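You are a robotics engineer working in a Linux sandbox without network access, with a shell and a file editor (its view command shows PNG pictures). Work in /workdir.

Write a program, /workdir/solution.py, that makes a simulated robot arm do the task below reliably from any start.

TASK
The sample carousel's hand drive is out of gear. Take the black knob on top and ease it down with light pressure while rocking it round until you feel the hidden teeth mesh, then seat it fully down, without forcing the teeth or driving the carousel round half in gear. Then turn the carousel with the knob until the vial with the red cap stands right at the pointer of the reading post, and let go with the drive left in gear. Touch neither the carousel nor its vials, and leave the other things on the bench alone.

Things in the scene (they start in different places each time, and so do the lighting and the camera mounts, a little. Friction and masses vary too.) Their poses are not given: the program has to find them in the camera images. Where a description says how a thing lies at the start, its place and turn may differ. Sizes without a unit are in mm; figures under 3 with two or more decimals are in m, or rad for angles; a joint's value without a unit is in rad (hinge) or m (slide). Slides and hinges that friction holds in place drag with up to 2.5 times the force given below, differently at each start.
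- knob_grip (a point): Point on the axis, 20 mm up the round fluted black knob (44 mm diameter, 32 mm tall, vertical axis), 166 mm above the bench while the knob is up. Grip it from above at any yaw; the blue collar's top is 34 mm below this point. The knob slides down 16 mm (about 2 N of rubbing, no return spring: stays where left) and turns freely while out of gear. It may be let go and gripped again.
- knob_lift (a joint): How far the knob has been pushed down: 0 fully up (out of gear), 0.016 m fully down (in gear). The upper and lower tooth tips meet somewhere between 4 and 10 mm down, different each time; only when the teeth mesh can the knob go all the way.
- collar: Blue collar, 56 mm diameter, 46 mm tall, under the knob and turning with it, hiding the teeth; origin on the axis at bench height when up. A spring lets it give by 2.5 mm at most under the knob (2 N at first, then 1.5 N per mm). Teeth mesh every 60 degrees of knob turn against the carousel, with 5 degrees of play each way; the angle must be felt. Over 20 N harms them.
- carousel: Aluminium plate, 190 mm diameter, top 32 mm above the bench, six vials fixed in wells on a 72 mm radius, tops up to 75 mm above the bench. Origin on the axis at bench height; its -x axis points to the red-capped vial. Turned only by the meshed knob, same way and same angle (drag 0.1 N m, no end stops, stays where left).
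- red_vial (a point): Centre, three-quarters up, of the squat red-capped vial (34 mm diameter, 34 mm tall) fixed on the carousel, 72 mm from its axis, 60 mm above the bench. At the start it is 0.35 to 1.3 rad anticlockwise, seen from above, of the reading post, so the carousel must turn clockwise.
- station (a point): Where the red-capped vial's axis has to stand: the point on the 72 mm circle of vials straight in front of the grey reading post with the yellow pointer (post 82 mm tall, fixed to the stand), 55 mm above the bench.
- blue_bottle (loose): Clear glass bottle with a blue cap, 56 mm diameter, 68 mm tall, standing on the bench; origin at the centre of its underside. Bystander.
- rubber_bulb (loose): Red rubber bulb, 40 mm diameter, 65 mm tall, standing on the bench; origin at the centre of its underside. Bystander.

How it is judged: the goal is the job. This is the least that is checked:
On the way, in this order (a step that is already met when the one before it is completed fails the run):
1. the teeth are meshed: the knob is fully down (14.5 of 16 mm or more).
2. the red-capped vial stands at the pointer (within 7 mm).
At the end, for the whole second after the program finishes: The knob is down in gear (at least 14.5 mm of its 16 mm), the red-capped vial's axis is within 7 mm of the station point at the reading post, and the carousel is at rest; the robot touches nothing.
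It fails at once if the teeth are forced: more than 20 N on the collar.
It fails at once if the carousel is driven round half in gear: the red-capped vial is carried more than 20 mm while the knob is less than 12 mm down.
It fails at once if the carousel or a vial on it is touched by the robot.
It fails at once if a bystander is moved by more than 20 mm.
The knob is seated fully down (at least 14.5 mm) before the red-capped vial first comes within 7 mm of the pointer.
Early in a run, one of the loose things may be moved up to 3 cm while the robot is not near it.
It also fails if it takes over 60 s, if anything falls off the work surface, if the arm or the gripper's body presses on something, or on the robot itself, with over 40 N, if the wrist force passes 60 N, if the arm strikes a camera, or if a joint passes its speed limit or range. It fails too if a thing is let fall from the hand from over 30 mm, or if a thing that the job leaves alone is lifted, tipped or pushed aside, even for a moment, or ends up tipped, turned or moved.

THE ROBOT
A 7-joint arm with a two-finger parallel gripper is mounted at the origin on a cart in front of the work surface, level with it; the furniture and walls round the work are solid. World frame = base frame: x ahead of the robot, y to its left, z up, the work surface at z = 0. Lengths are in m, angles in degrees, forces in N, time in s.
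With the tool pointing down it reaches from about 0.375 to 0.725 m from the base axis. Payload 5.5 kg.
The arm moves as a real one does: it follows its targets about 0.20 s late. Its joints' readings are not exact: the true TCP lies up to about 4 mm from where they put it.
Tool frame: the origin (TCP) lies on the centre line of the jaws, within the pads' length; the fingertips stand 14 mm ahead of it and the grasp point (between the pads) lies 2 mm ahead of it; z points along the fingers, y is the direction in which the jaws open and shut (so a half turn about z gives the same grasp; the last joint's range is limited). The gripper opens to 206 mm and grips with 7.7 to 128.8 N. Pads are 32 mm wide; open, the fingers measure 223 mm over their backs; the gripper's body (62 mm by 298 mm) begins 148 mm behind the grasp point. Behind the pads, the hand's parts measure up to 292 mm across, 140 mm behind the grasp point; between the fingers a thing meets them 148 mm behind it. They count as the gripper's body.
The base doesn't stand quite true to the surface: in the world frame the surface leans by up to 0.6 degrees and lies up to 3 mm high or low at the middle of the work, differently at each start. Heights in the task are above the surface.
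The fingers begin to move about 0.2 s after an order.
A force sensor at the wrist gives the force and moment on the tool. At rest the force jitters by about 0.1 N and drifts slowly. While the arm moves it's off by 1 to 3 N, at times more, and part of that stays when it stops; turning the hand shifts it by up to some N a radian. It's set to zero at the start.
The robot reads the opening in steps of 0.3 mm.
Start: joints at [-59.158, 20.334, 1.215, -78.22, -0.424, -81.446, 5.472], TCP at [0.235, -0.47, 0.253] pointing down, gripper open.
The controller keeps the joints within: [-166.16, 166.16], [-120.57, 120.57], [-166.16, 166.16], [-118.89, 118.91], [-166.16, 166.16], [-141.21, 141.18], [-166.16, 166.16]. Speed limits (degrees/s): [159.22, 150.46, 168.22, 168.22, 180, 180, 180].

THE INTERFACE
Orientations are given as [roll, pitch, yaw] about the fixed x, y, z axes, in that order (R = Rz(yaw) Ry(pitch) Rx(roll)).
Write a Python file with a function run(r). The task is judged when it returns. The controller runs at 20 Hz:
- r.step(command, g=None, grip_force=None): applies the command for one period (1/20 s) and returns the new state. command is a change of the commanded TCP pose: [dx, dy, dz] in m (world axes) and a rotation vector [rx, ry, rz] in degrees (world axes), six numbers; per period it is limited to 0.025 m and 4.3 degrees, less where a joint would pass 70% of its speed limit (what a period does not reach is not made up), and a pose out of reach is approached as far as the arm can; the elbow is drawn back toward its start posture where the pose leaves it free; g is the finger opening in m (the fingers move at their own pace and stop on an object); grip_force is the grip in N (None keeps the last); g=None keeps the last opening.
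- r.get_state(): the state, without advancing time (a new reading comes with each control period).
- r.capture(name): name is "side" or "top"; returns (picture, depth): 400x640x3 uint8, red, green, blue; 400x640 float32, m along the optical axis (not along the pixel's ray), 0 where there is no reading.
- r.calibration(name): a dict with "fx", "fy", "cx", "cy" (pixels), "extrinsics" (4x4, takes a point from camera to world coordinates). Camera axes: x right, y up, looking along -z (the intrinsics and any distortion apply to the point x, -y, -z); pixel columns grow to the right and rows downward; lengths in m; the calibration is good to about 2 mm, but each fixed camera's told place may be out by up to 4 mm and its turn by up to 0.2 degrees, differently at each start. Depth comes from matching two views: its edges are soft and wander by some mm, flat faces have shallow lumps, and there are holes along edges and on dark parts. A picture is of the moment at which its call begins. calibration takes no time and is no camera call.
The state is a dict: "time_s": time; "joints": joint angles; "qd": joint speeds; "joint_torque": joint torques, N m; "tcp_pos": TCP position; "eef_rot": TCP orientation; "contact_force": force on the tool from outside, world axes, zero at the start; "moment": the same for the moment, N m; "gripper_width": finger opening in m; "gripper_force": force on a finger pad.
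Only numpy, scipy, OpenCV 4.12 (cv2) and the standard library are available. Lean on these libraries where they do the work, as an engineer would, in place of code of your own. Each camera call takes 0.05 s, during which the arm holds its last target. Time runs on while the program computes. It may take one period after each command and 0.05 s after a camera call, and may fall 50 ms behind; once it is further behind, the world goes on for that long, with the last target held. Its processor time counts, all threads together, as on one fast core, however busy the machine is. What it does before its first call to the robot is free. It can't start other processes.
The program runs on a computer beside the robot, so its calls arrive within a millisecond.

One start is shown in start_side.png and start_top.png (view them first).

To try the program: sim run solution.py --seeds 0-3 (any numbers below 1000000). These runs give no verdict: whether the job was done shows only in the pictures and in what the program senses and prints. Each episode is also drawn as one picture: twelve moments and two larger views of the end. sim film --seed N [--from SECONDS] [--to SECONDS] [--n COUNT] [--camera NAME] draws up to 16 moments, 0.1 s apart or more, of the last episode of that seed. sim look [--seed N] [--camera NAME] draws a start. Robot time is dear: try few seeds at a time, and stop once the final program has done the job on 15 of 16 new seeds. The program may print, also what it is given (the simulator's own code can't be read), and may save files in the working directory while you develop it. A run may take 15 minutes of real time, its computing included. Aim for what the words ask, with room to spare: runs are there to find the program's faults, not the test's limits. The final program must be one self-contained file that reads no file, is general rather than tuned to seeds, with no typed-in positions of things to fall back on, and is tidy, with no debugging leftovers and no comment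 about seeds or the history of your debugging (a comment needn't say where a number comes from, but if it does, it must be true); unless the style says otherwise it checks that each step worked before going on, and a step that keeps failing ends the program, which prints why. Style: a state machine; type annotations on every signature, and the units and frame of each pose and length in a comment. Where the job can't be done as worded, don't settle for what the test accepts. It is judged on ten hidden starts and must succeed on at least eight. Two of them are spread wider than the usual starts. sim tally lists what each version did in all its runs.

View /workdir/start_side.png

View /workdir/start_top.png

```bash
cd /workdir; ls -la; sim --help; sim run --help; sim tally
```

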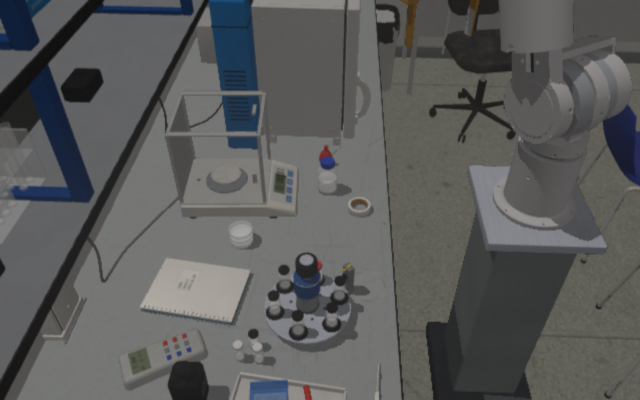

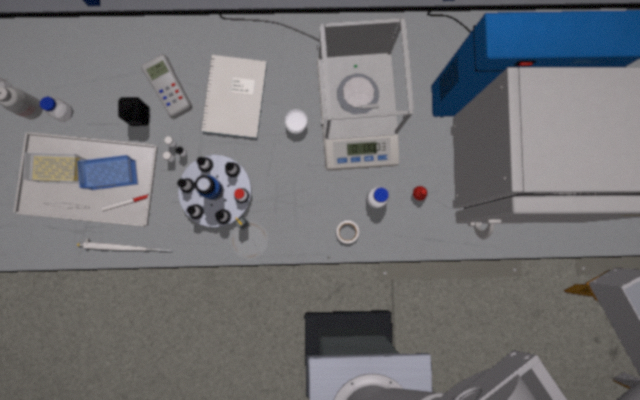

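```text
total 632
drwxr-xr-x  3 agent agent   4096 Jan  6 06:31 .
drwxr-xr-x 23 root  root    4096 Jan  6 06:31 ..
drwxr-xr-x  2 agent agent   4096 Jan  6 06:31 pics
-rw-r--r--  1 agent agent 271654 Jan  1  1970 start_side.png
-rw-r--r--  1 agent agent 357667 Jan  1  1970 start_top.png
usage: sim [-h] {run,look,film,tally} ...

positional arguments:
  {run,look,film,tally}

options:
  -h, --help            show this help message and exit
usage: sim run [-h] [--seeds SEEDS] [--film] program

positional arguments:
  program

options:
  -h, --help     show this help message and exit
  --seeds SEEDS
  --film
no runs yet
```

```bash
cd /workdir; mkdir -p data; cat > probe.py <<'E'
import numpy as np, pickle, time
def run(r):
    d={'state':r.get_state()}
    for n in ('side','top'):
        d[n]=[r.capture(n) for _ in range(3)]
        d[n+'_cal']=r.calibration(n)
    print(d['state']); print(d['side_cal'],d['top_cal'])
    pickle.dump(d,open('data/p_%d.pkl'%int(time.time()*1000),'wb'))
E
sim run probe.py --seeds 0-5; ls data pics; sim look --help; sim film --help; nproc; python -c "import matplotlib; print('mpl')"
```

```text
seed 0: ran (1.6 s)
  peaks (forces smoothed over 0.04 s; joint_speed as a share of its limit): {'wrist_N': 0.04, 'joint_speed': 0.0}
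  printed:
    {'time_s': 0.0, 'joints': array([-59.15799072,  20.34967792,   1.2183781 , -78.26210358,
            -0.42014236, -81.44664133,   5.47217485]), 'qd': array([-0.05460464, -0.02101887, -0.04491397,  0.0046659 ,  0.01910434,
            0.0704566 , -0.00037693]), 'joint_torque': array([-2.80271738e-01, -7.24379088e+01, -3.54772815e+00,  2.89113376e+01,
           -2.13833475e+00,  5.23285710e-02,  3.22914543e-02]), 'tcp_pos': array([ 0.23475042, -0.46917976,  0.25210353]), 'eef_rot': array([-1.79996933e+02,  5.45031233e-02, -6.34249226e+01]), 'contact_force': array([0., 0., 0.]), 'moment': array([-0.00149639, -0.00096792, -0.0022508 ]), 'gripper_force': 0.0, 'gripper_width': 0.20568899999999998}
    {'fx': 545.6040707010482, 'fy': 545.6040707010482, 'cx': 328.34770381359493, 'cy': 189.07763036393573, 'extrinsics': array([[-0.99982334,  0.00274775, -0.0185943 ,  0.50088109],
           [-0.01563792, -0.67045996,  0.74178089,  1.11103991],
           [-0.01042851,  0.74194062,  0.67038449,  1.0137888 ],
           [ 0.        ,  0.        ,  0.        ,  1.        ]])} {'fx': 541.1849610789503, 'fy': 541.1849610789503, 'cx': 319.1851586949572, 'cy': 200.2757652698924, 'extrinsics': array([[ 0.00410993,  0.99831304, -0.05791525,  0.46798573],
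           [-0.999984  ,  0.00387792, -0.00411783,  0.15057862],
           [-0.00388629,  0.05793125,  0.99831301,  1.4341576 ],
           [ 0.        ,  0.        ,  0.        ,  1.        ]])}
seed 1: ran (1.6 s)
  peaks (forces smoothed over 0.04 s; joint_speed as a share of its limit): {'wrist_N': 0.03, 'joint_speed': 0.0}
  printed:
    {'time_s': 0.0, 'joints': array([-59.15810045,  20.34997377,   1.217713  , -78.26237945,
            -0.42018549, -81.44590132,   5.47162833]), 'qd': array([-0.04337018, -0.00253437,  0.05945376,  0.05523976,  0.03919865,
            0.0263631 ,  0.03159255]), 'joint_torque': array([ 3.86545385e-01, -6.32296338e+01, -3.22665002e+00,  2.89409597e+01,
           -2.03658692e+00,  6.28365332e-02,  3.16087930e-02]), 'tcp_pos': array([ 0.23474491, -0.46918473,  0.25209969]), 'eef_rot': array([-1.79997183e+02,  5.43148362e-02, -6.34251013e+01]), 'contact_force': array([0., 0., 0.]), 'moment': array([ 0.00222111, -0.0050818 ,  0.0015035 ]), 'gripper_force': 0.0, 'gripper_width': 0.20568899999999998}
    {'fx': 545.6040707010482, 'fy': 545.6040707010482, 'cx': 328.34770381359493, 'cy': 189.07763036393573, 'extrinsics': array([[-9.99997891e-01,  9.27399257e-04,  1.83260033e-03,
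             5.26752129e-01],
           [ 7.24170260e-04, -6.75752632e-01,  7.37128113e-01,
             1.12243105e+00],
           [ 1.92199656e-03,  7.37127886e-01,  6.75750535e-01,
             1.02808120e+00],
           [ 0.00000000e+00,  0.00000000e+00,  0.00000000e+00,
             1.00000000e+00]])} {'fx': 541.1849610789503, 'fy': 541.1849610789503, 'cx': 319.1851586949572, 'cy': 200.2757652698924, 'extrinsics': array([[-0.01932082,  0.99949931, -0.02505653,  0.48181712],
           [-0.99978181, -0.01911514,  0.00842223,  0.14789782],
           [ 0.00793905,  0.02521379,  0.99965056,  1.42884922],
           [ 0.        ,  0.        ,  0.        ,  1.        ]])}
seed 2: ran (1.6 s)
  peaks (forces smoothed over 0.04 s; joint_speed as a share of its limit): {'wrist_N': 0.09, 'joint_speed': 0.0}
  printed:
    {'time_s': 0.0, 'joints': array([-59.15724035,  20.3499561 ,   1.21823527, -78.26180076,
            -0.42032157, -81.4456951 ,   5.4718075 ]), 'qd': array([ 0.03621047,  0.01754142,  0.03109941, -0.04665981,  0.03770394,
            0.02651306, -0.00179964]), 'joint_torque': array([-4.35173118e-01, -6.31541239e+01, -3.65466334e+00,  3.79686859e+01,
           -2.14521865e+00,  5.89619443e-02, -5.63703711e-03]), 'tcp_pos': array([ 0.23475931, -0.46918617,  0.25210321]), 'eef_rot': array([-1.79997060e+02,  5.35165262e-02, -6.34239145e+01]), 'contact_force': array([0., 0., 0.]), 'moment': array([ 0.00055938,  0.00291832, -0.00158943]), 'gripper_force': 0.0, 'gripper_width': 0.20568899999999998}
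    {'fx': 545.6040707010482, 'fy': 545.6040707010482, 'cx': 328.34770381359493, 'cy': 189.07763036393573, 'extrinsics': array([[-0.9997573 , -0.00731809, -0.02077966,  0.52095232],
           [-0.01009052, -0.68635587,  0.72719585,  1.10846111],
           [-0.01958392,  0.72722903,  0.68611544,  1.02950292],
           [ 0.        ,  0.        ,  0.        ,  1.        ]])} {'fx': 541.1849610789503, 'fy': 541.1849610789503, 'cx': 319.1851586949572, 'cy': 200.2757652698924, 'extrinsics': array([[-0.02910071,  0.99797949, -0.05648086,  0.45194588],
           [-0.99951651, -0.02967146, -0.00929283,  0.13045371],
           [-0.01094993,  0.05618312,  0.99836043,  1.45435812],
           [ 0.        ,  0.        ,  0.        ,  1.        ]])}
seed 3: ran (1.6 s)
  peaks (forces smoothed over 0.04 s; joint_speed as a share of its limit): {'wrist_N': 0.07, 'joint_speed': 0.0}
  printed:
    {'time_s': 0.0, 'joints': array([-59.15739059,  20.35004691,   1.2181782 , -78.26205612,
            -0.41959378, -81.44595847,   5.47189423]), 'qd': array([ 0.00611372,  0.0282555 , -0.02054333, -0.00431543,  0.00099311,
           -0.05415037,  0.00121745]), 'joint_torque': array([-5.78244116e-01, -7.31366501e+01, -3.86550176e+00,  2.87949641e+01,
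           -2.17683228e+00,  2.48310477e-02,  3.91319792e-02]), 'tcp_pos': array([ 0.23475999, -0.46917999,  0.25210002]), 'eef_rot': array([-1.79996420e+02,  5.41906369e-02, -6.34243114e+01]), 'contact_force': array([0., 0., 0.]), 'moment': array([-0.00147825, -0.00205503, -0.0031425 ]), 'gripper_force': 0.0, 'gripper_width': 0.20568899999999998}
    {'fx': 545.6040707010482, 'fy': 545.6040707010482, 'cx': 328.34770381359493, 'cy': 189.07763036393573, 'extrinsics': array([[-0.99830005,  0.04665748, -0.03492975,  0.49024387],
           [-0.05743649, -0.68572099,  0.72559478,  1.10929753],
           [ 0.00990236,  0.72636754,  0.68723514,  1.01977936],
           [ 0.        ,  0.        ,  0.        ,  1.        ]])} {'fx': 541.1849610789503, 'fy': 541.1849610789503, 'cx': 319.1851586949572, 'cy': 200.2757652698924, 'extrinsics': array([[-0.01254175,  0.99860988, -0.0511958 ,  0.45560455],
           [-0.99989597, -0.01288976, -0.00647303,  0.13582494],
           [-0.00712393,  0.05110929,  0.99866766,  1.44738994],
           [ 0.        ,  0.        ,  0.        ,  1.        ]])}
seed 4: ran (1.6 s)
  peaks (forces smoothed over 0.04 s; joint_speed as a share of its limit): {'wrist_N': 0.03, 'joint_speed': 0.0}
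  printed:
    {'time_s': 0.0, 'joints': array([-59.15800706,  20.35003634,   1.21786993, -78.26189994,
            -0.42011639, -81.44603638,   5.47130865]), 'qd': array([-0.01696003, -0.0237841 , -0.03251184,  0.02196556,  0.01670296,
           -0.02503942, -0.00651169]), 'joint_torque': array([ 3.42179598e-01, -6.34824700e+01, -3.34177527e+00,  2.88802657e+01,
           -2.08402171e+00,  8.15692668e-02, -1.41685112e-02]), 'tcp_pos': array([ 0.23474916, -0.46918627,  0.25210194]), 'eef_rot': array([-1.79997032e+02,  5.40448847e-02, -6.34245548e+01]), 'contact_force': array([0., 0., 0.]), 'moment': array([ 0.00583693, -0.00419233,  0.0062682 ]), 'gripper_force': 0.0, 'gripper_width': 0.20568899999999998}
    {'fx': 545.6040707010482, 'fy': 545.6040707010482, 'cx': 328.34770381359493, 'cy': 189.07763036393573, 'extrinsics': array([[-0.99809832,  0.05673972, -0.02409048,  0.51339768],
           [-0.05577059, -0.66474576,  0.74498504,  1.12564413],
           [ 0.0262562 ,  0.74491186,  0.66664603,  1.03055235],
           [ 0.        ,  0.        ,  0.        ,  1.        ]])} {'fx': 541.1849610789503, 'fy': 541.1849610789503, 'cx': 319.1851586949572, 'cy': 200.2757652698924, 'extrinsics': array([[-0.0315799 ,  0.99802423, -0.05431708,  0.48015131],
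           [-0.99946242, -0.03105313,  0.01051494,  0.1481305 ],
           [ 0.00880745,  0.05461994,  0.99846837,  1.42928864],
           [ 0.        ,  0.        ,  0.        ,  1.        ]])}
seed 5: ran (1.6 s)
  peaks (forces smoothed over 0.04 s; joint_speed as a share of its limit): {'wrist_N': 0.09, 'joint_speed': 0.0}
  printed:
    {'time_s': 0.0, 'joints': array([-59.1574798 ,  20.34961176,   1.21804177, -78.26229152,
            -0.41992702, -81.44646024,   5.47122792]), 'qd': array([-0.02632575, -0.04798621,  0.01688515, -0.00461642,  0.0219146 ,
           -0.06289592, -0.02396754]), 'joint_torque': array([-3.99669098e-01, -6.29873534e+01, -3.56799997e+00,  3.79578651e+01,
           -2.16368294e+00,  6.72765956e-02,  4.65514505e-02]), 'tcp_pos': array([ 0.23475295, -0.46917753,  0.252103  ]), 'eef_rot': array([-1.79996832e+02,  5.44555333e-02, -6.34238109e+01]), 'contact_force': array([0., 0., 0.]), 'moment': array([-0.00049329,  0.00132038,  0.00211658]), 'gripper_force': 0.0, 'gripper_width': 0.20568899999999998}
    {'fx': 545.6040707010482, 'fy': 545.6040707010482, 'cx': 328.34770381359493, 'cy': 189.07763036393573, 'extrinsics': array([[-0.99973863, -0.02280091,  0.00166893,  0.53047687],
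           [ 0.01696674, -0.69103841,  0.72261888,  1.1031297 ],
           [-0.01532308,  0.72245832,  0.69124466,  1.02085857],
           [ 0.        ,  0.        ,  0.        ,  1.        ]])} {'fx': 541.1849610789503, 'fy': 541.1849610789503, 'cx': 319.1851586949572, 'cy': 200.2757652698924, 'extrinsics': array([[-0.01853093,  0.9976687 , -0.06567924,  0.44582971],
           [-0.99981012, -0.01888652, -0.00479727,  0.1336569 ],
           [-0.00602653,  0.06557787,  0.99782926,  1.45453415],
           [ 0.        ,  0.        ,  0.        ,  1.        ]])}
6 run
data:
p_1799217098852.pkl
p_1799217099202.pkl
p_1799217099302.pkl
p_1799217103322.pkl
p_1799217107023.pkl
p_1799217107114.pkl

pics:
usage: sim look [-h] [--seed SEED] [--camera CAMERA]

options:
  -h, --help       show this help message and exit
  --seed SEED
  --camera CAMERA
usage: sim film [-h] [--seed SEED] [--from START] [--to STOP] [--n N]
                [--camera CAMERA]

options:
  -h, --help       show this help message and exit
  --seed SEED
  --from START
  --to STOP
  --n N
  --camera CAMERA
4
Traceback (most recent call last):
  File "<string>", line 1, in <module>
    import matplotlib; print('mpl')
    ^^^^^^^^^^^^^^^^^
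ModuleNotFoundError: No module named 'matplotlib'
```

```bash
cd /workdir; cat > viz.py <<'E'
import numpy as np, pickle, glob, cv2
def cloud(dep,c):
    v,u=np.mgrid[:400,:640]
    p=np.stack([(u-c['cx'])/c['fx']*dep,-(v-c['cy'])/c['fy']*dep,-dep],-1)
    E=c['extrinsics'];return p@E[:3,:3].T+E[:3,3]
def proj(P,c):
    E=c['extrinsics'];p=(np.asarray(P)-E[:3,3])@E[:3,:3]
    return np.stack([c['cx']+c['fx']*p[...,0]/-p[...,2],c['cy']-c['fy']*p[...,1]/-p[...,2]],-1)
if __name__=='__main__':
  rows=[];full=[]
  for f in sorted(glob.glob('data/p_*.pkl')):
    d=pickle.load(open(f,'rb'))
    im,dep=d['top'][0];P=cloud(dep,d['top_cal'])
    m=(P[...,2]>.15)&(P[...,2]<.2)&(im.max(-1)<70)&(P[...,0]>.35)&(P[...,0]<.7)&(abs(P[...,1])<.5)
    k=np.median(P[m],0);print(f,k,m.sum())
    full.append(im[...,::-1])
    row=[]
    for n in('top','side'):
        im,dep=d[n][0];P=cloud(dep,d[n+'_cal'])
        u,v=proj([k[0],k[1],.08],d[n+'_cal']).astype(int)
        s=np.s_[v-60:v+60,u-60:u+60]
        z=cv2.applyColorMap(np.clip((P[...,2]+.01)/.2*255,0,255).astype('u1'),cv2.COLORMAP_TURBO);z[dep==0]=0
        row+=[cv2.resize(im[s][...,::-1],(480,480),interpolation=cv2.INTER_CUBIC),cv2.resize(z[s],(480,480),interpolation=0)]
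    rows.append(np.hstack(row))
  cv2.imwrite('a.png',np.vstack(rows[:3]));cv2.imwrite('b.png',np.vstack(rows[3:6]))
  cv2.imwrite('c.png',np.vstack([np.hstack(full[:3]),np.hstack(full[3:6])]))
E
python viz.py
```

View /workdir/a.png

View /workdir/c.png

```text
data/p_1799217098852.pkl [0.61047206 0.27191669 0.17564315] 110
data/p_1799217099202.pkl [0.58202186 0.28038529 0.17513062] 78
data/p_1799217099302.pkl [0.52362831 0.3477723  0.17078773] 140
data/p_1799217103322.pkl [0.59939518 0.22382832 0.16973446] 120
data/p_1799217107023.pkl [ 0.5775388  -0.23057733  0.17419269] 695
data/p_1799217107114.pkl [ 0.57970045 -0.23446322  0.1740495 ] 709
```

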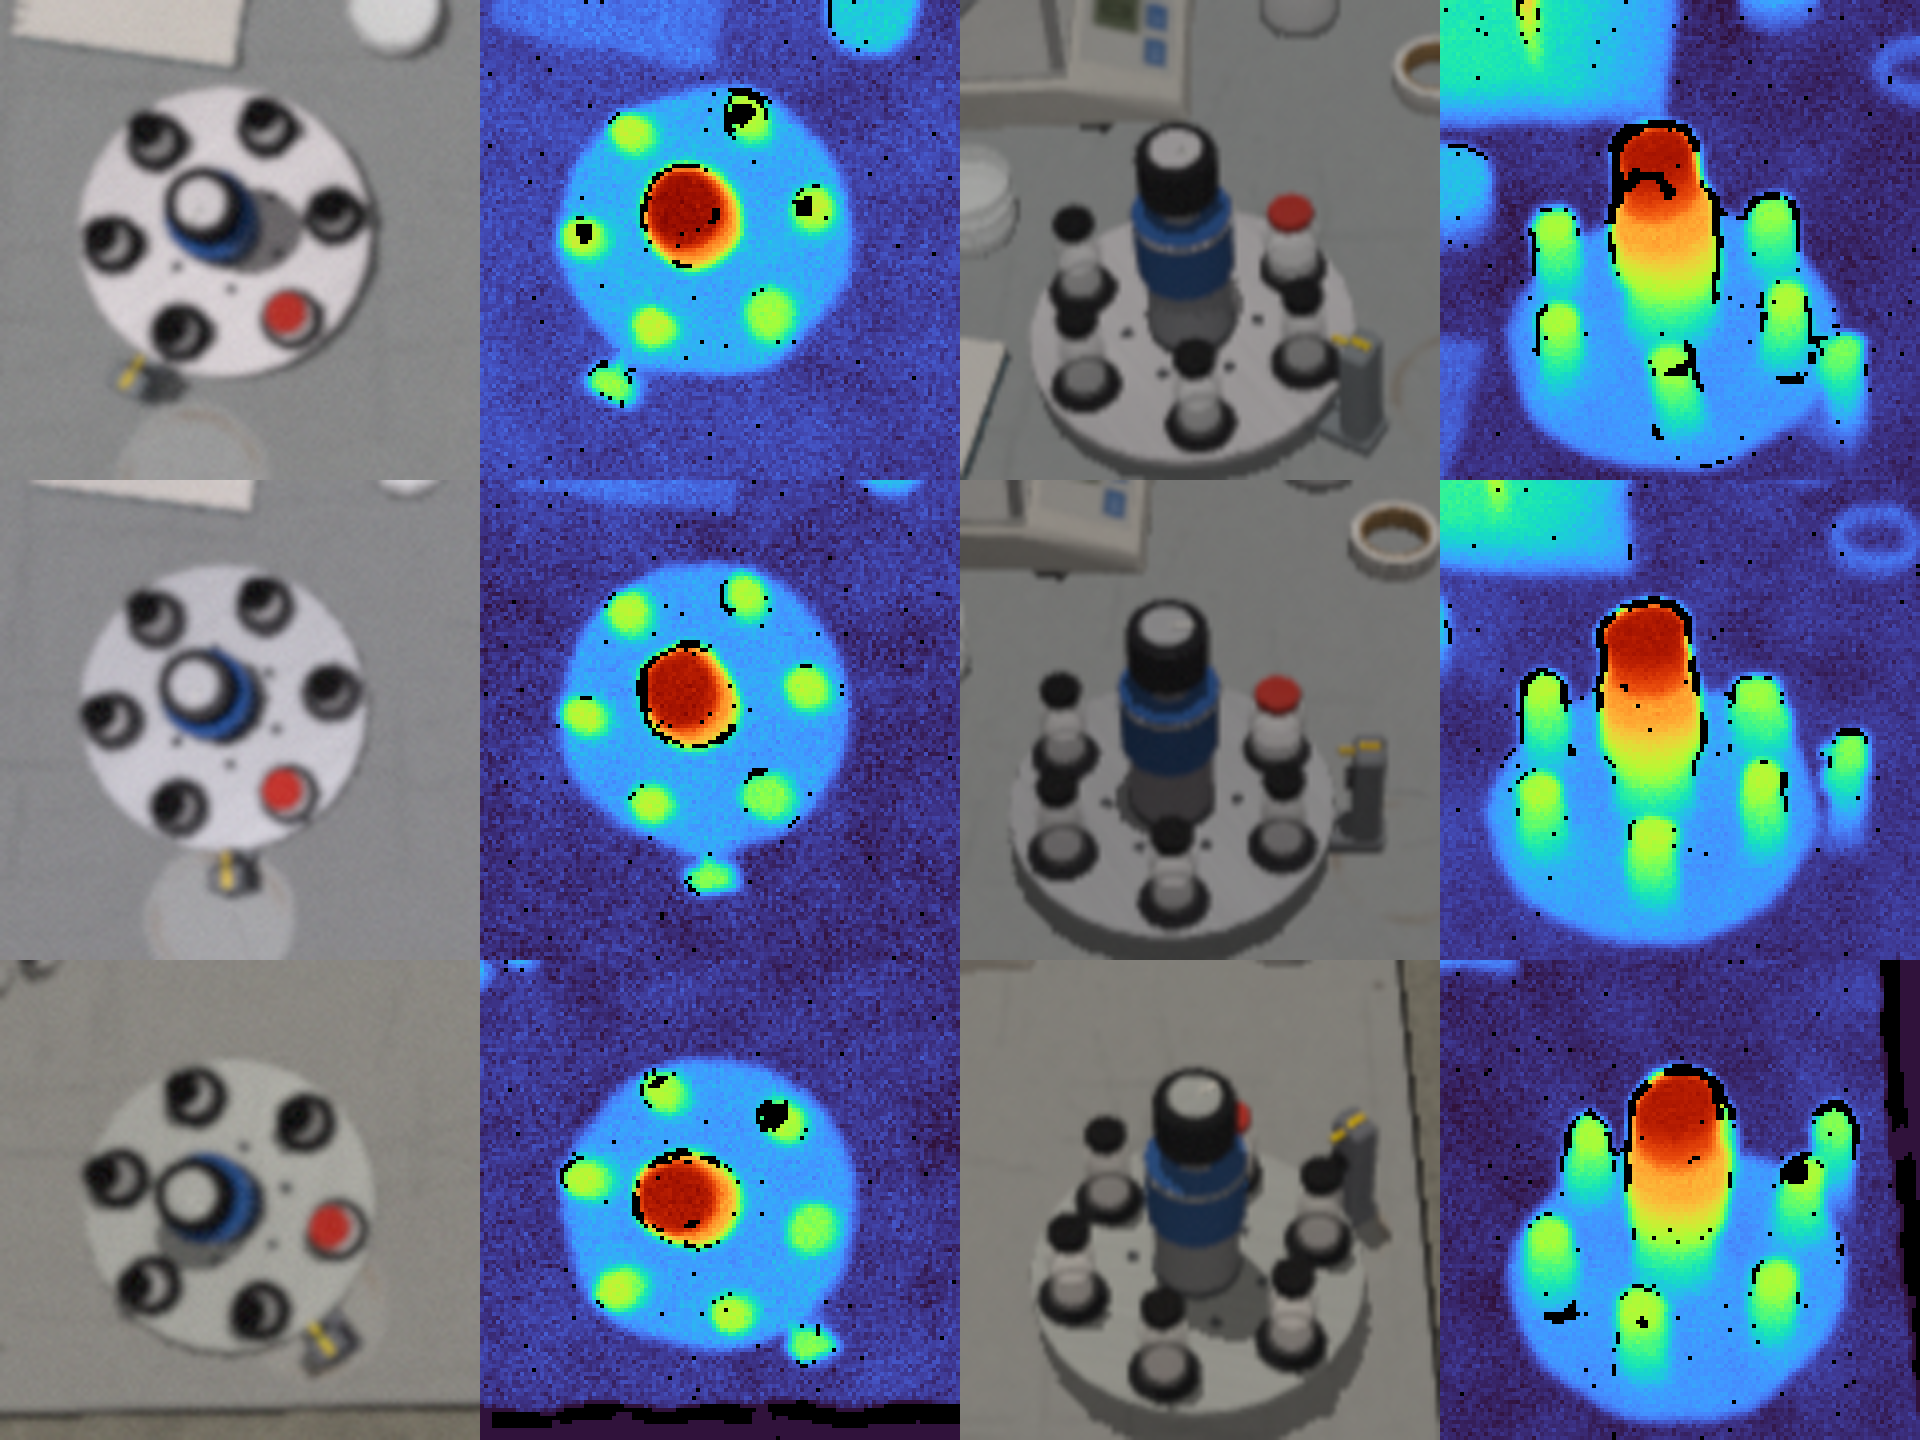

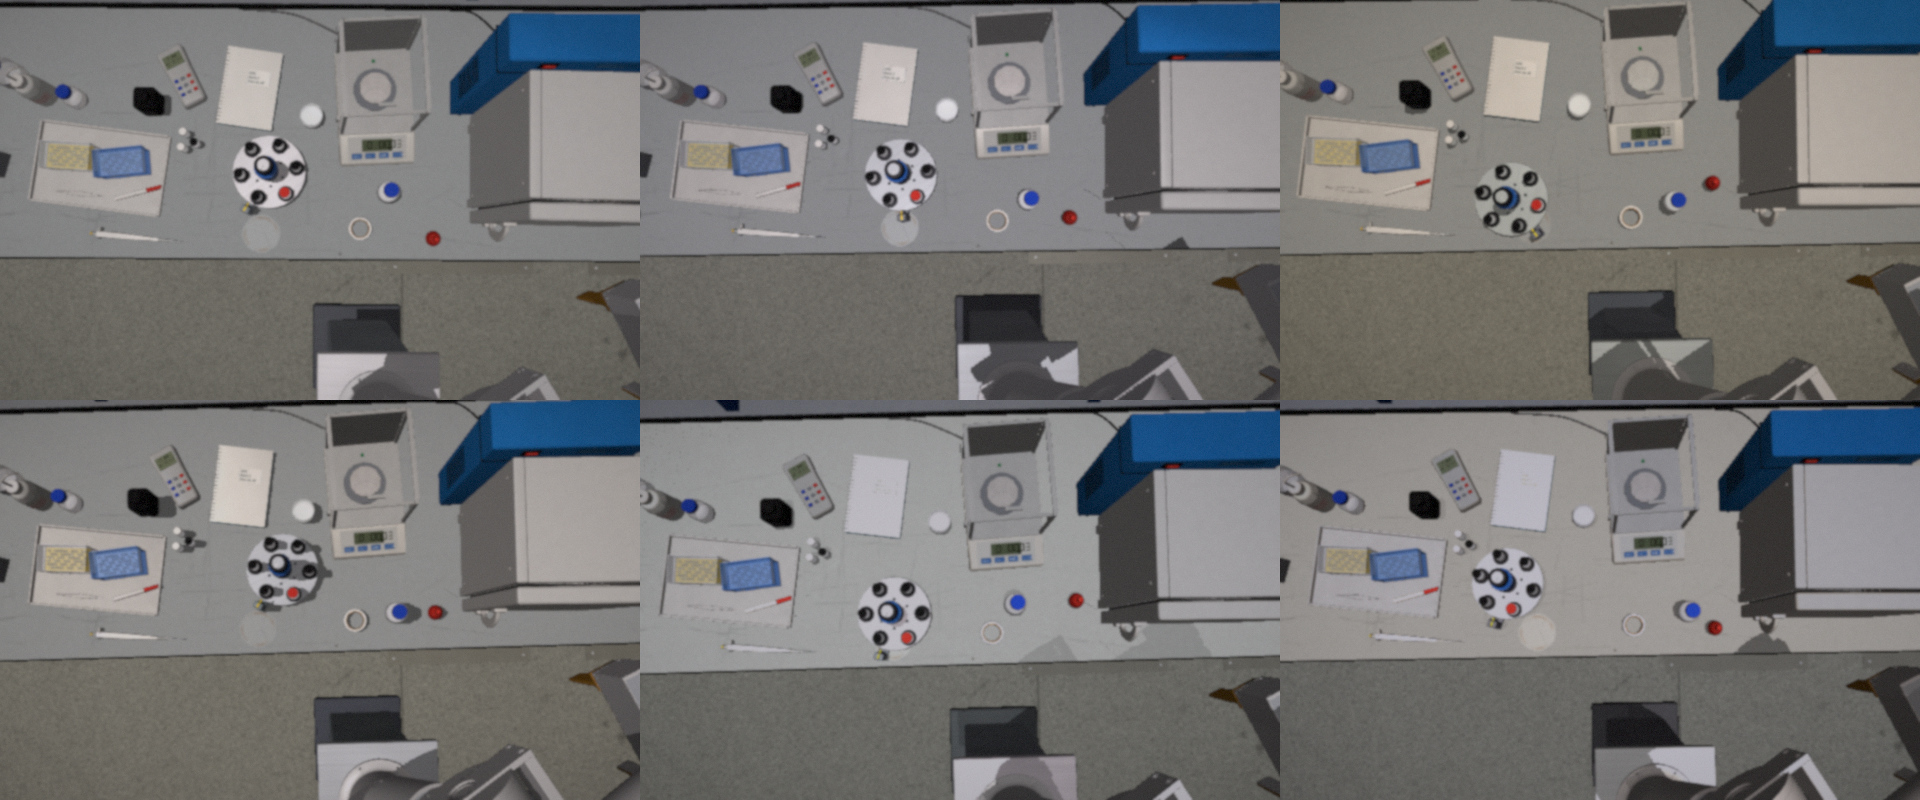

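```bash
cd /workdir; cat > hm.py <<'E'
from viz import *
d=pickle.load(open(sorted(glob.glob('data/p_*.pkl'))[3],'rb'))
H=np.full((22,34),-1.)
for n in('top','side'):
    im,dep=d[n][0];P=cloud(dep,d[n+'_cal'])[dep>0]
    i=((P[:,0]+.0)/.05).astype(int);j=((P[:,1]+.8)/.05).astype(int);m=(P[:,0]>0)&(i<22)&(j>=0)&(j<34)
    np.maximum.at(H,(i[m],j[m]),P[m,2])
print('    ',' '.join('%3d'%(j*5-80) for j in range(34)))
for i in range(21,-1,-1):print('%3d:'%(i*5),' '.join('%3d'%(h*100) if h>-.05 else '  .' for h in H[i]))
E
python hm.py; sim look --seed 3 --camera xx; sim look --seed 3
```

```text
     -80 -75 -70 -65 -60 -55 -50 -45 -40 -35 -30 -25 -20 -15 -10  -5   0   5  10  15  20  25  30  35  40  45  50  55  60  65  70  75  80  85
105:  15  14  14   0   0   0   1   1   1   6   5  13  45  47  49  46  47  47  47  47  47  47  49  51  51  12  15  12   4  15   4   3   4   3
100:  15  15  14   7   0  17   1   0   0   7  10   9  45  46  45  52  52  56  45  47  49  49  46  52  52  55  52  48  17  24   5   1   5   1
 95:   .   .   .  11  14  16  11   4   8   9  24   2  45  46  45  45  45  45  45  59  49  49  45  47  57  61  57  51  48  48  46   1   1   1
 90:   .   .   .   .   .   .  17  21  24  27  37  41  46  49  45  45  45  45  45  45  61  66  66  71  73  76  76  74  46  46  46  46  46   1
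 85:   .   .   .   .   .   .  46  46  46  46  46  46  46  48  45  45  45  46  46  46  46  66  69  69  69  69  77  75  70  46  46  46  46  16
 80:   .   .   .   .   .  35  46  46  46  46  46  46  46  25  27  18  22  25  27   3   0   1   2   2   1   4   4  11  11   2   1  10  10  17
 75:   .   .   .   .   .  39  46  46  46  46  46  46  46  24  27  24  24  26  27   4   4   2   2   2   2   2   4  11  11   1   1  10   8   7
 70:   .   .   .   .   .   .  43  43  43  43  43  43  11  13  27  26  27  26  27   4   3   4   2   1   0   5   5   1   1   1   2   3   3   5
 65:   .   .   .   .   .   .  43  43  43  43  43  43   0   1   5   5   5   5   6   9   9  10   3   0   0   5   5   5   8   8   9   9   9   8
 60:   .   .   .   .   .   .  43  43  43  43  43  43   0   0   3   3   2   5   3  14  18  18   9   0   0   1   1   8   8   9   9   8   8   8
 55:   .   .   .   .   .   .  43  43  43  43  43  43   0   0   0   0   0   0   2   9  17  14   7   1   0   1   1   2   2   2   1   1   1   1
 50:   .   .   .   .   .   .  43  43  43  43  43  43   4   6  10   9   1   1   1   6   8   8   8   0   0   0   1   2   2   1   1   1   2   2
 45:   8  11  14  16  22  34  43  43  43  43  43  43   5   5  10  10   1   1   0   0   0   0   0   0   0   1   1   1   1   2   1   1   1   1
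 40:  -1   0   0   0   0   0   1   0   5   4   4   0   0   0   0   0   1   1   0   0   0   0   0   0   1   0   1   1   1   0   1   1   1   1
 35:   .  -1   0   0   0   0   0  51  51   0   0   0  -2  -1  -3  -1   0   0   0  -1  -2   0   0   0   0   0   0   0  -1   0   0   0   0   0
 30:   .   .   .   .   .   .  32  51  52   .   .   .   .   .   .   .   .   .   .   .   .   .   .   .   .   .   .   .   .   .   .   .   .   .
 25:   .   .   .   .   .   .   .  50   .   .  72   .  63  79  82  81   .   .   .   .   .   .   .   .   .   .   .   .   .   .   .   .   .   .
 20:   .   .   .   .   .  29  41  45  57  65  76  76  77  80  80  80  61   .   .   .   .   .   .   .   .   .   .   .   .   .   .   .   .   .
 15:   .   .   .   .  23  32  39  50  53  58  63  62   0   0  52  63  62  54   0   0   .   .   .   .   .   .   .   .   .   .   .   .   .   .
 10:  13  13  17  20  23  30  32  41  41   .  31   .   0  32  39  41  45  55   0   0   .   .   .   .   .   .   .   .   .   .   .   .   .   .
  5:  11  14  13   6  14  17  28  30   .  29   .  21  31   3  11  52  54  54  39   0   .   .   .   .   .   .   .   .   .   .   .   .   .   .
  0:   .   .  -4   .   2   .   .  15   .  21   .   .  -1   8  45  46  48  41  37   0   .   .   .   .   .   .   .   .   .   .   .   .   .   .
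picture: /workdir/pics/look_2.png
refused: cameras: side, top
```

```bash
cd /workdir; cat > solution.py <<'E'
"""Put the sample carousel's hand drive in gear and turn the red-capped vial to the pointer.

Conventions: lengths in m, forces in N, torques in N m, angles in degrees (anticlockwise seen
from above). Positions are in the world (robot base) frame; a "height" is above the bench.
"""
from __future__ import annotations

from dataclasses import dataclass
from enum import Enum, auto
from typing import Any, Callable

import cv2
import numpy as np
from scipy import ndimage
from scipy.spatial.transform import Rotation

# The carousel (m; heights above the bench, radii from its axis).
KNOB_TOP = 0.178
KNOB_GRIP = 0.166
KNOB_DIAMETER = 0.044
KNOB_TRAVEL = 0.016
CAP_HEIGHT = 0.069
VIAL_RADIUS = 0.072
POINTER_HEIGHT = 0.082
CAMERAS = ("top", "side")


class StepFailed(Exception):
    """A step's check did not pass; the message says why."""


def wrap(angle: float) -> float:
    """The same angle in [-180, 180) degrees."""
    return (angle + 180.0) % 360.0 - 180.0


def bearing(offset: np.ndarray) -> float:
    """Direction in degrees of a world xy offset (m)."""
    return float(np.degrees(np.arctan2(offset[1], offset[0])))


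def heading(angle: float) -> np.ndarray:
    """World xy unit vector at an angle in degrees."""
    return np.array([np.cos(np.radians(angle)), np.sin(np.radians(angle))])


# ---------------------------------------------------------------- vision

class View:
    """One camera's picture, with the rays and measured points of its pixels."""

    def __init__(self, r: Any, name: str) -> None:
        picture, self.depth = r.capture(name)  # depth: m along the optical axis
        cal = r.calibration(name)
        pose = np.asarray(cal["extrinsics"], np.float32)  # camera to world, m
        rows, cols = self.depth.shape
        right = ((np.arange(cols) - cal["cx"]) / cal["fx"]).astype(np.float32)
        up = ((cal["cy"] - np.arange(rows)) / cal["fy"]).astype(np.float32)
        self.rgb = picture.astype(np.float32)
        self.origin = pose[:3, 3]  # world, m
        self.rays = right[None, :, None] * pose[:3, 0] + (up[:, None, None] * pose[:3, 1] - pose[:3, 2])
        self.points = self.origin + self.rays * self.depth[..., None]  # world, m

    def on_level(self, z: float) -> np.ndarray:
        """World xy (m) at which each pixel's ray meets the level plane at world z (m)."""
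        return self.origin[:2] + self.rays[..., :2] * ((z - self.origin[2]) / self.rays[..., 2:])

    def bench_z(self, centre: np.ndarray) -> float:
        """World z (m) of the bench as this camera sees it round a world xy centre (m)."""
        points = self.points[::2, ::2][self.depth[::2, ::2] > 0].astype(float)
        points[:, :2] -= centre
        points = points[(np.hypot(points[:, 0], points[:, 1]) < 0.25) & (np.abs(points[:, 2]) < 0.02)]
        if len(points) < 200:
            raise StepFailed("too little of the bench is visible round the carousel")
        design = np.c_[points[:, :2], np.ones(len(points))]
        plane = np.array([0.0, 0.0, np.median(points[:, 2])])
        for band in (0.008, 0.005, 0.004):
            near = np.abs(design @ plane - points[:, 2]) < band
            plane = np.linalg.lstsq(design[near], points[near, 2], rcond=None)[0]
        return float(plane[2])


def blob_centre(score: np.ndarray, xy: np.ndarray, floor: float) -> tuple[np.ndarray, int] | None:
    """Score-weighted centre (world xy, m) and pixel count of the strongest blob, if above floor."""
    peak = float(score.max())
    if peak < floor:
        return None
    weight = score - 0.4 * peak
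    labels, count = ndimage.label(weight > 0, np.ones((3, 3)))
    blob = labels == 1 + int(np.argmax(ndimage.sum_labels(weight, labels, np.arange(1, count + 1))))
    return np.average(xy[blob], axis=0, weights=weight[blob]).astype(float), int(blob.sum())


def find_column(view: View) -> np.ndarray:
    """Rough world xy (m) of the knob: a knob-high patch over a blue collar and a round plate."""
    z = np.where(view.depth > 0, view.points[..., 2], -1.0)
    red, _, blue = np.moveaxis(view.rgb, -1, 0)
    collar = view.points[(blue > 1.4 * red + 5) & (z > 0.07) & (z < 0.17)][:, :2]
    plate = view.points[np.abs(z - 0.032) < 0.012][:, :2]
    high = (np.abs(z - KNOB_TOP) < 0.018).astype(np.uint8)
    count, labels, stats, _ = cv2.connectedComponentsWithStats(high)
    best, best_score = None, 0
    for label in range(1, count):
        if not 60 < stats[label, cv2.CC_STAT_AREA] < 900:
            continue
        patch = view.points[labels == label][:, :2]
        centre = np.median(patch, axis=0)
        if np.percentile(np.linalg.norm(patch - centre, axis=1), 90) > 0.035:
            continue
        blue_pixels = np.sum(np.linalg.norm(collar - centre, axis=1) < 0.04)
        plate_pixels = np.sum(np.linalg.norm(plate - centre, axis=1) < 0.095)
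        if blue_pixels >= 5 and plate_pixels > max(best_score, 600):
            best, best_score = centre.astype(float), plate_pixels
    if best is None:
        raise StepFailed("no knob over a blue collar and a plate in the picture")
    return best


@dataclass
class Sighting:
    """The carousel in one camera; each camera keeps its own, so its mounting error cancels."""
    bench: float  # world z of the bench at the axis, m
    axis: np.ndarray  # world xy, m
    pointer: float | None = None  # bearing of the pointer from the axis, degrees


def find_axis(view: View, rough: np.ndarray) -> Sighting:
    """Locate the axis from the pale disc on the knob's top, near a rough world xy (m)."""
    bench = view.bench_z(rough)
    xy = view.on_level(bench + KNOB_TOP)
    top = (view.depth > 0) & (np.abs(view.points[..., 2] - bench - KNOB_TOP) < 0.008)
    top &= np.linalg.norm(xy - rough, axis=-1) < 0.04
    if top.sum() < 40:
        raise StepFailed("the knob's top is not visible")
    axis = xy[top].mean(axis=0).astype(float)
    grey = view.rgb.mean(axis=-1)
    near = np.linalg.norm(xy - axis, axis=-1) < 0.03
    xy, grey = xy[near], grey[near]
    for _ in range(6):
        inside = np.linalg.norm(xy - axis, axis=-1) < 0.019
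        dark, pale = np.percentile(grey[inside], (5, 85))
        if pale < 1.5 * dark:
            raise StepFailed("the disc on the knob's top does not stand out")
        weight = np.clip((grey[inside] - dark) / (pale - dark) - 0.3, 0.0, 0.4)
        axis = np.average(xy[inside], axis=0, weights=weight).astype(float)
    return Sighting(bench, axis)


def find_mark(view: View, seen: Sighting, score: np.ndarray, height: float,
              radii: tuple[float, float], floor: float) -> tuple[np.ndarray, int] | None:
    """World xy offset from the axis (m) and pixel count of a coloured mark.

    The mark lies at a height (m) and between two radii (m); score says how well each pixel fits.
    """
    offset = view.on_level(seen.bench + height) - seen.axis.astype(np.float32)
    radius = np.hypot(offset[..., 0], offset[..., 1])
    return blob_centre(np.where((radius > radii[0]) & (radius < radii[1]), score, 0.0), offset, floor)


def find_cap(view: View, seen: Sighting) -> tuple[np.ndarray, int] | None:
    red, green, blue = np.moveaxis(view.rgb, -1, 0)
    score = np.where(red > 1.6 * green, red - green - 2 * np.abs(green - blue), 0.0)
    return find_mark(view, seen, score, CAP_HEIGHT, (0.05, 0.095), 25.0)


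def find_pointer(view: View, seen: Sighting) -> tuple[np.ndarray, int] | None:
    red, green, blue = np.moveaxis(view.rgb, -1, 0)
    score = np.minimum(red, green) - 1.15 * blue
    return find_mark(view, seen, score, POINTER_HEIGHT, (0.085, 0.135), 10.0)
E
cat > tv.py <<'E'
import pickle,glob,time
from solution import *
class R:
    def __init__(s,d,i):s.d=d;s.i=i
    def capture(s,n):return s.d[n][s.i]
    def calibration(s,n):return s.d[n+'_cal']
np.set_printoptions(precision=1,suppress=True)
for f in sorted(glob.glob('data/p_*.pkl')):
  d=pickle.load(open(f,'rb'));print(f)
  for n in CAMERAS:
    for i in range(2):
        t=time.process_time()
        r=R(d,i);rough=find_column(View(r,'top'));v=View(r,n);s=find_axis(v,rough)
        c=find_cap(v,s);p=find_pointer(v,s)
        z=v.points[np.linalg.norm(v.on_level(s.bench+KNOB_TOP)-s.axis,axis=-1)<.01][:,2]
        F=lambda c:None if c is None else '%.1f r%.1f n%d'%(bearing(c[0]),1e3*np.linalg.norm(c[0]),c[1])
        print(' ',n,rough*1e3,s.axis*1e3,'b%.1f top %.1f'%(s.bench*1e3,1e3*(np.median(z)-s.bench)),F(c),'|',F(p),'%.2f'%(time.process_time()-t))
E
python tv.py
```

```text
data/p_1799217098852.pkl
  top [620.2 284.9] [624.2 287.7] b4.2 top 178.9 -142.9 r70.3 n86 | 151.0 r109.7 n19 0.13
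  top [620.1 284.8] [624.3 287.6] b4.3 top 177.8 -142.8 r70.3 n87 | 151.0 r109.8 n19 0.11
  side [620.2 284.9] [619.5 288.8] b-2.1 top 179.5 -135.8 r78.8 n82 | 151.2 r113.6 n10 0.11
  side [620.1 284.8] [619.5 288.5] b-2.4 top 179.2 -135.8 r78.9 n82 | 151.2 r113.6 n10 0.10
data/p_1799217099202.pkl
  top [594.1 294.5] [597.3 299.1] b-0.4 top 178.8 -143.4 r69.9 n82 | -176.1 r109.6 n19 0.12
  top [593.7 295.1] [597.3 299.1] b-0.3 top 178.8 -143.4 r69.9 n80 | -176.1 r110.0 n17 0.11
  side [594.1 294.5] [597.5 299.6] b0.2 top 177.6 -136.2 r78.2 n82 | -177.1 r111.9 n5 0.11
  side [593.7 295.1] [597.5 299.5] b0.0 top 178.4 -136.2 r78.2 n82 | -177.1 r111.9 n5 0.11
data/p_1799217099302.pkl
  top [525.1 359.5] [527.1 363.5] b0.2 top 178.4 -105.1 r70.2 n85 | -144.2 r109.2 n23 0.10
  top [527.2 363.4] [527.1 363.5] b0.3 top 177.9 -105.0 r70.3 n84 | -144.2 r109.1 n23 0.10
  side [525.1 359.5] [529.  354.5] b-2.7 top 178.9 -108.8 r86.5 n22 | -143.9 r114.1 n8 0.10
  side [527.2 363.4] [529.  354.5] b-2.8 top 179.7 -108.8 r86.6 n22 | -143.9 r114.2 n8 0.10
data/p_1799217103322.pkl
  top [615.5 237.7] [618.1 238.9] b-2.0 top 178.8 -157.6 r70.4 n85 | 147.3 r108.5 n17 0.10
  top [616.7 239.4] [618.1 239. ] b-2.1 top 179.2 -157.5 r70.3 n85 | 147.3 r108.7 n19 0.12
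  side [615.5 237.7] [619.9 239.7] b-6.1 top 178.3 -150.0 r75.7 n78 | 147.1 r113.7 n8 0.12
  side [616.7 239.4] [619.9 239.6] b-6.2 top 177.2 -150.0 r75.8 n78 | 147.1 r113.7 n8 0.12
data/p_1799217107023.pkl
  top [530.8 302.3] [529.4 304. ] b-3.5 top 179.9 -151.9 r72.7 n90 | 161.9 r107.5 n19 0.11
  top [529.2 301.9] [529.4 304. ] b-3.5 top 180.2 -151.9 r72.7 n90 | 161.8 r107.1 n15 0.11
  side [530.8 302.3] [533.5 298.6] b-2.2 top 179.4 -143.3 r79.8 n81 | 162.0 r113.6 n8 0.12
  side [529.2 301.9] [533.5 298.4] b-2.3 top 179.4 -143.3 r79.9 n82 | 162.0 r113.5 n8 0.12
data/p_1799217107114.pkl
  top [588.6 379.3] [590.4 381.7] b0.5 top 176.9 -168.3 r70.8 n80 | 162.9 r108.8 n17 0.11
  top [587.7 378.7] [590.5 381.8] b0.1 top 178.1 -168.3 r70.9 n79 | 162.9 r109.0 n17 0.12
  side [588.6 379.3] [590.6 380.9] b1.4 top 179.3 -159.2 r75.2 n94 | 163.0 r113.8 n9 0.13
  side [587.7 378.7] [590.6 380.8] b1.3 top 177.9 -159.2 r75.2 n95 | 163.0 r113.9 n10 0.12
```

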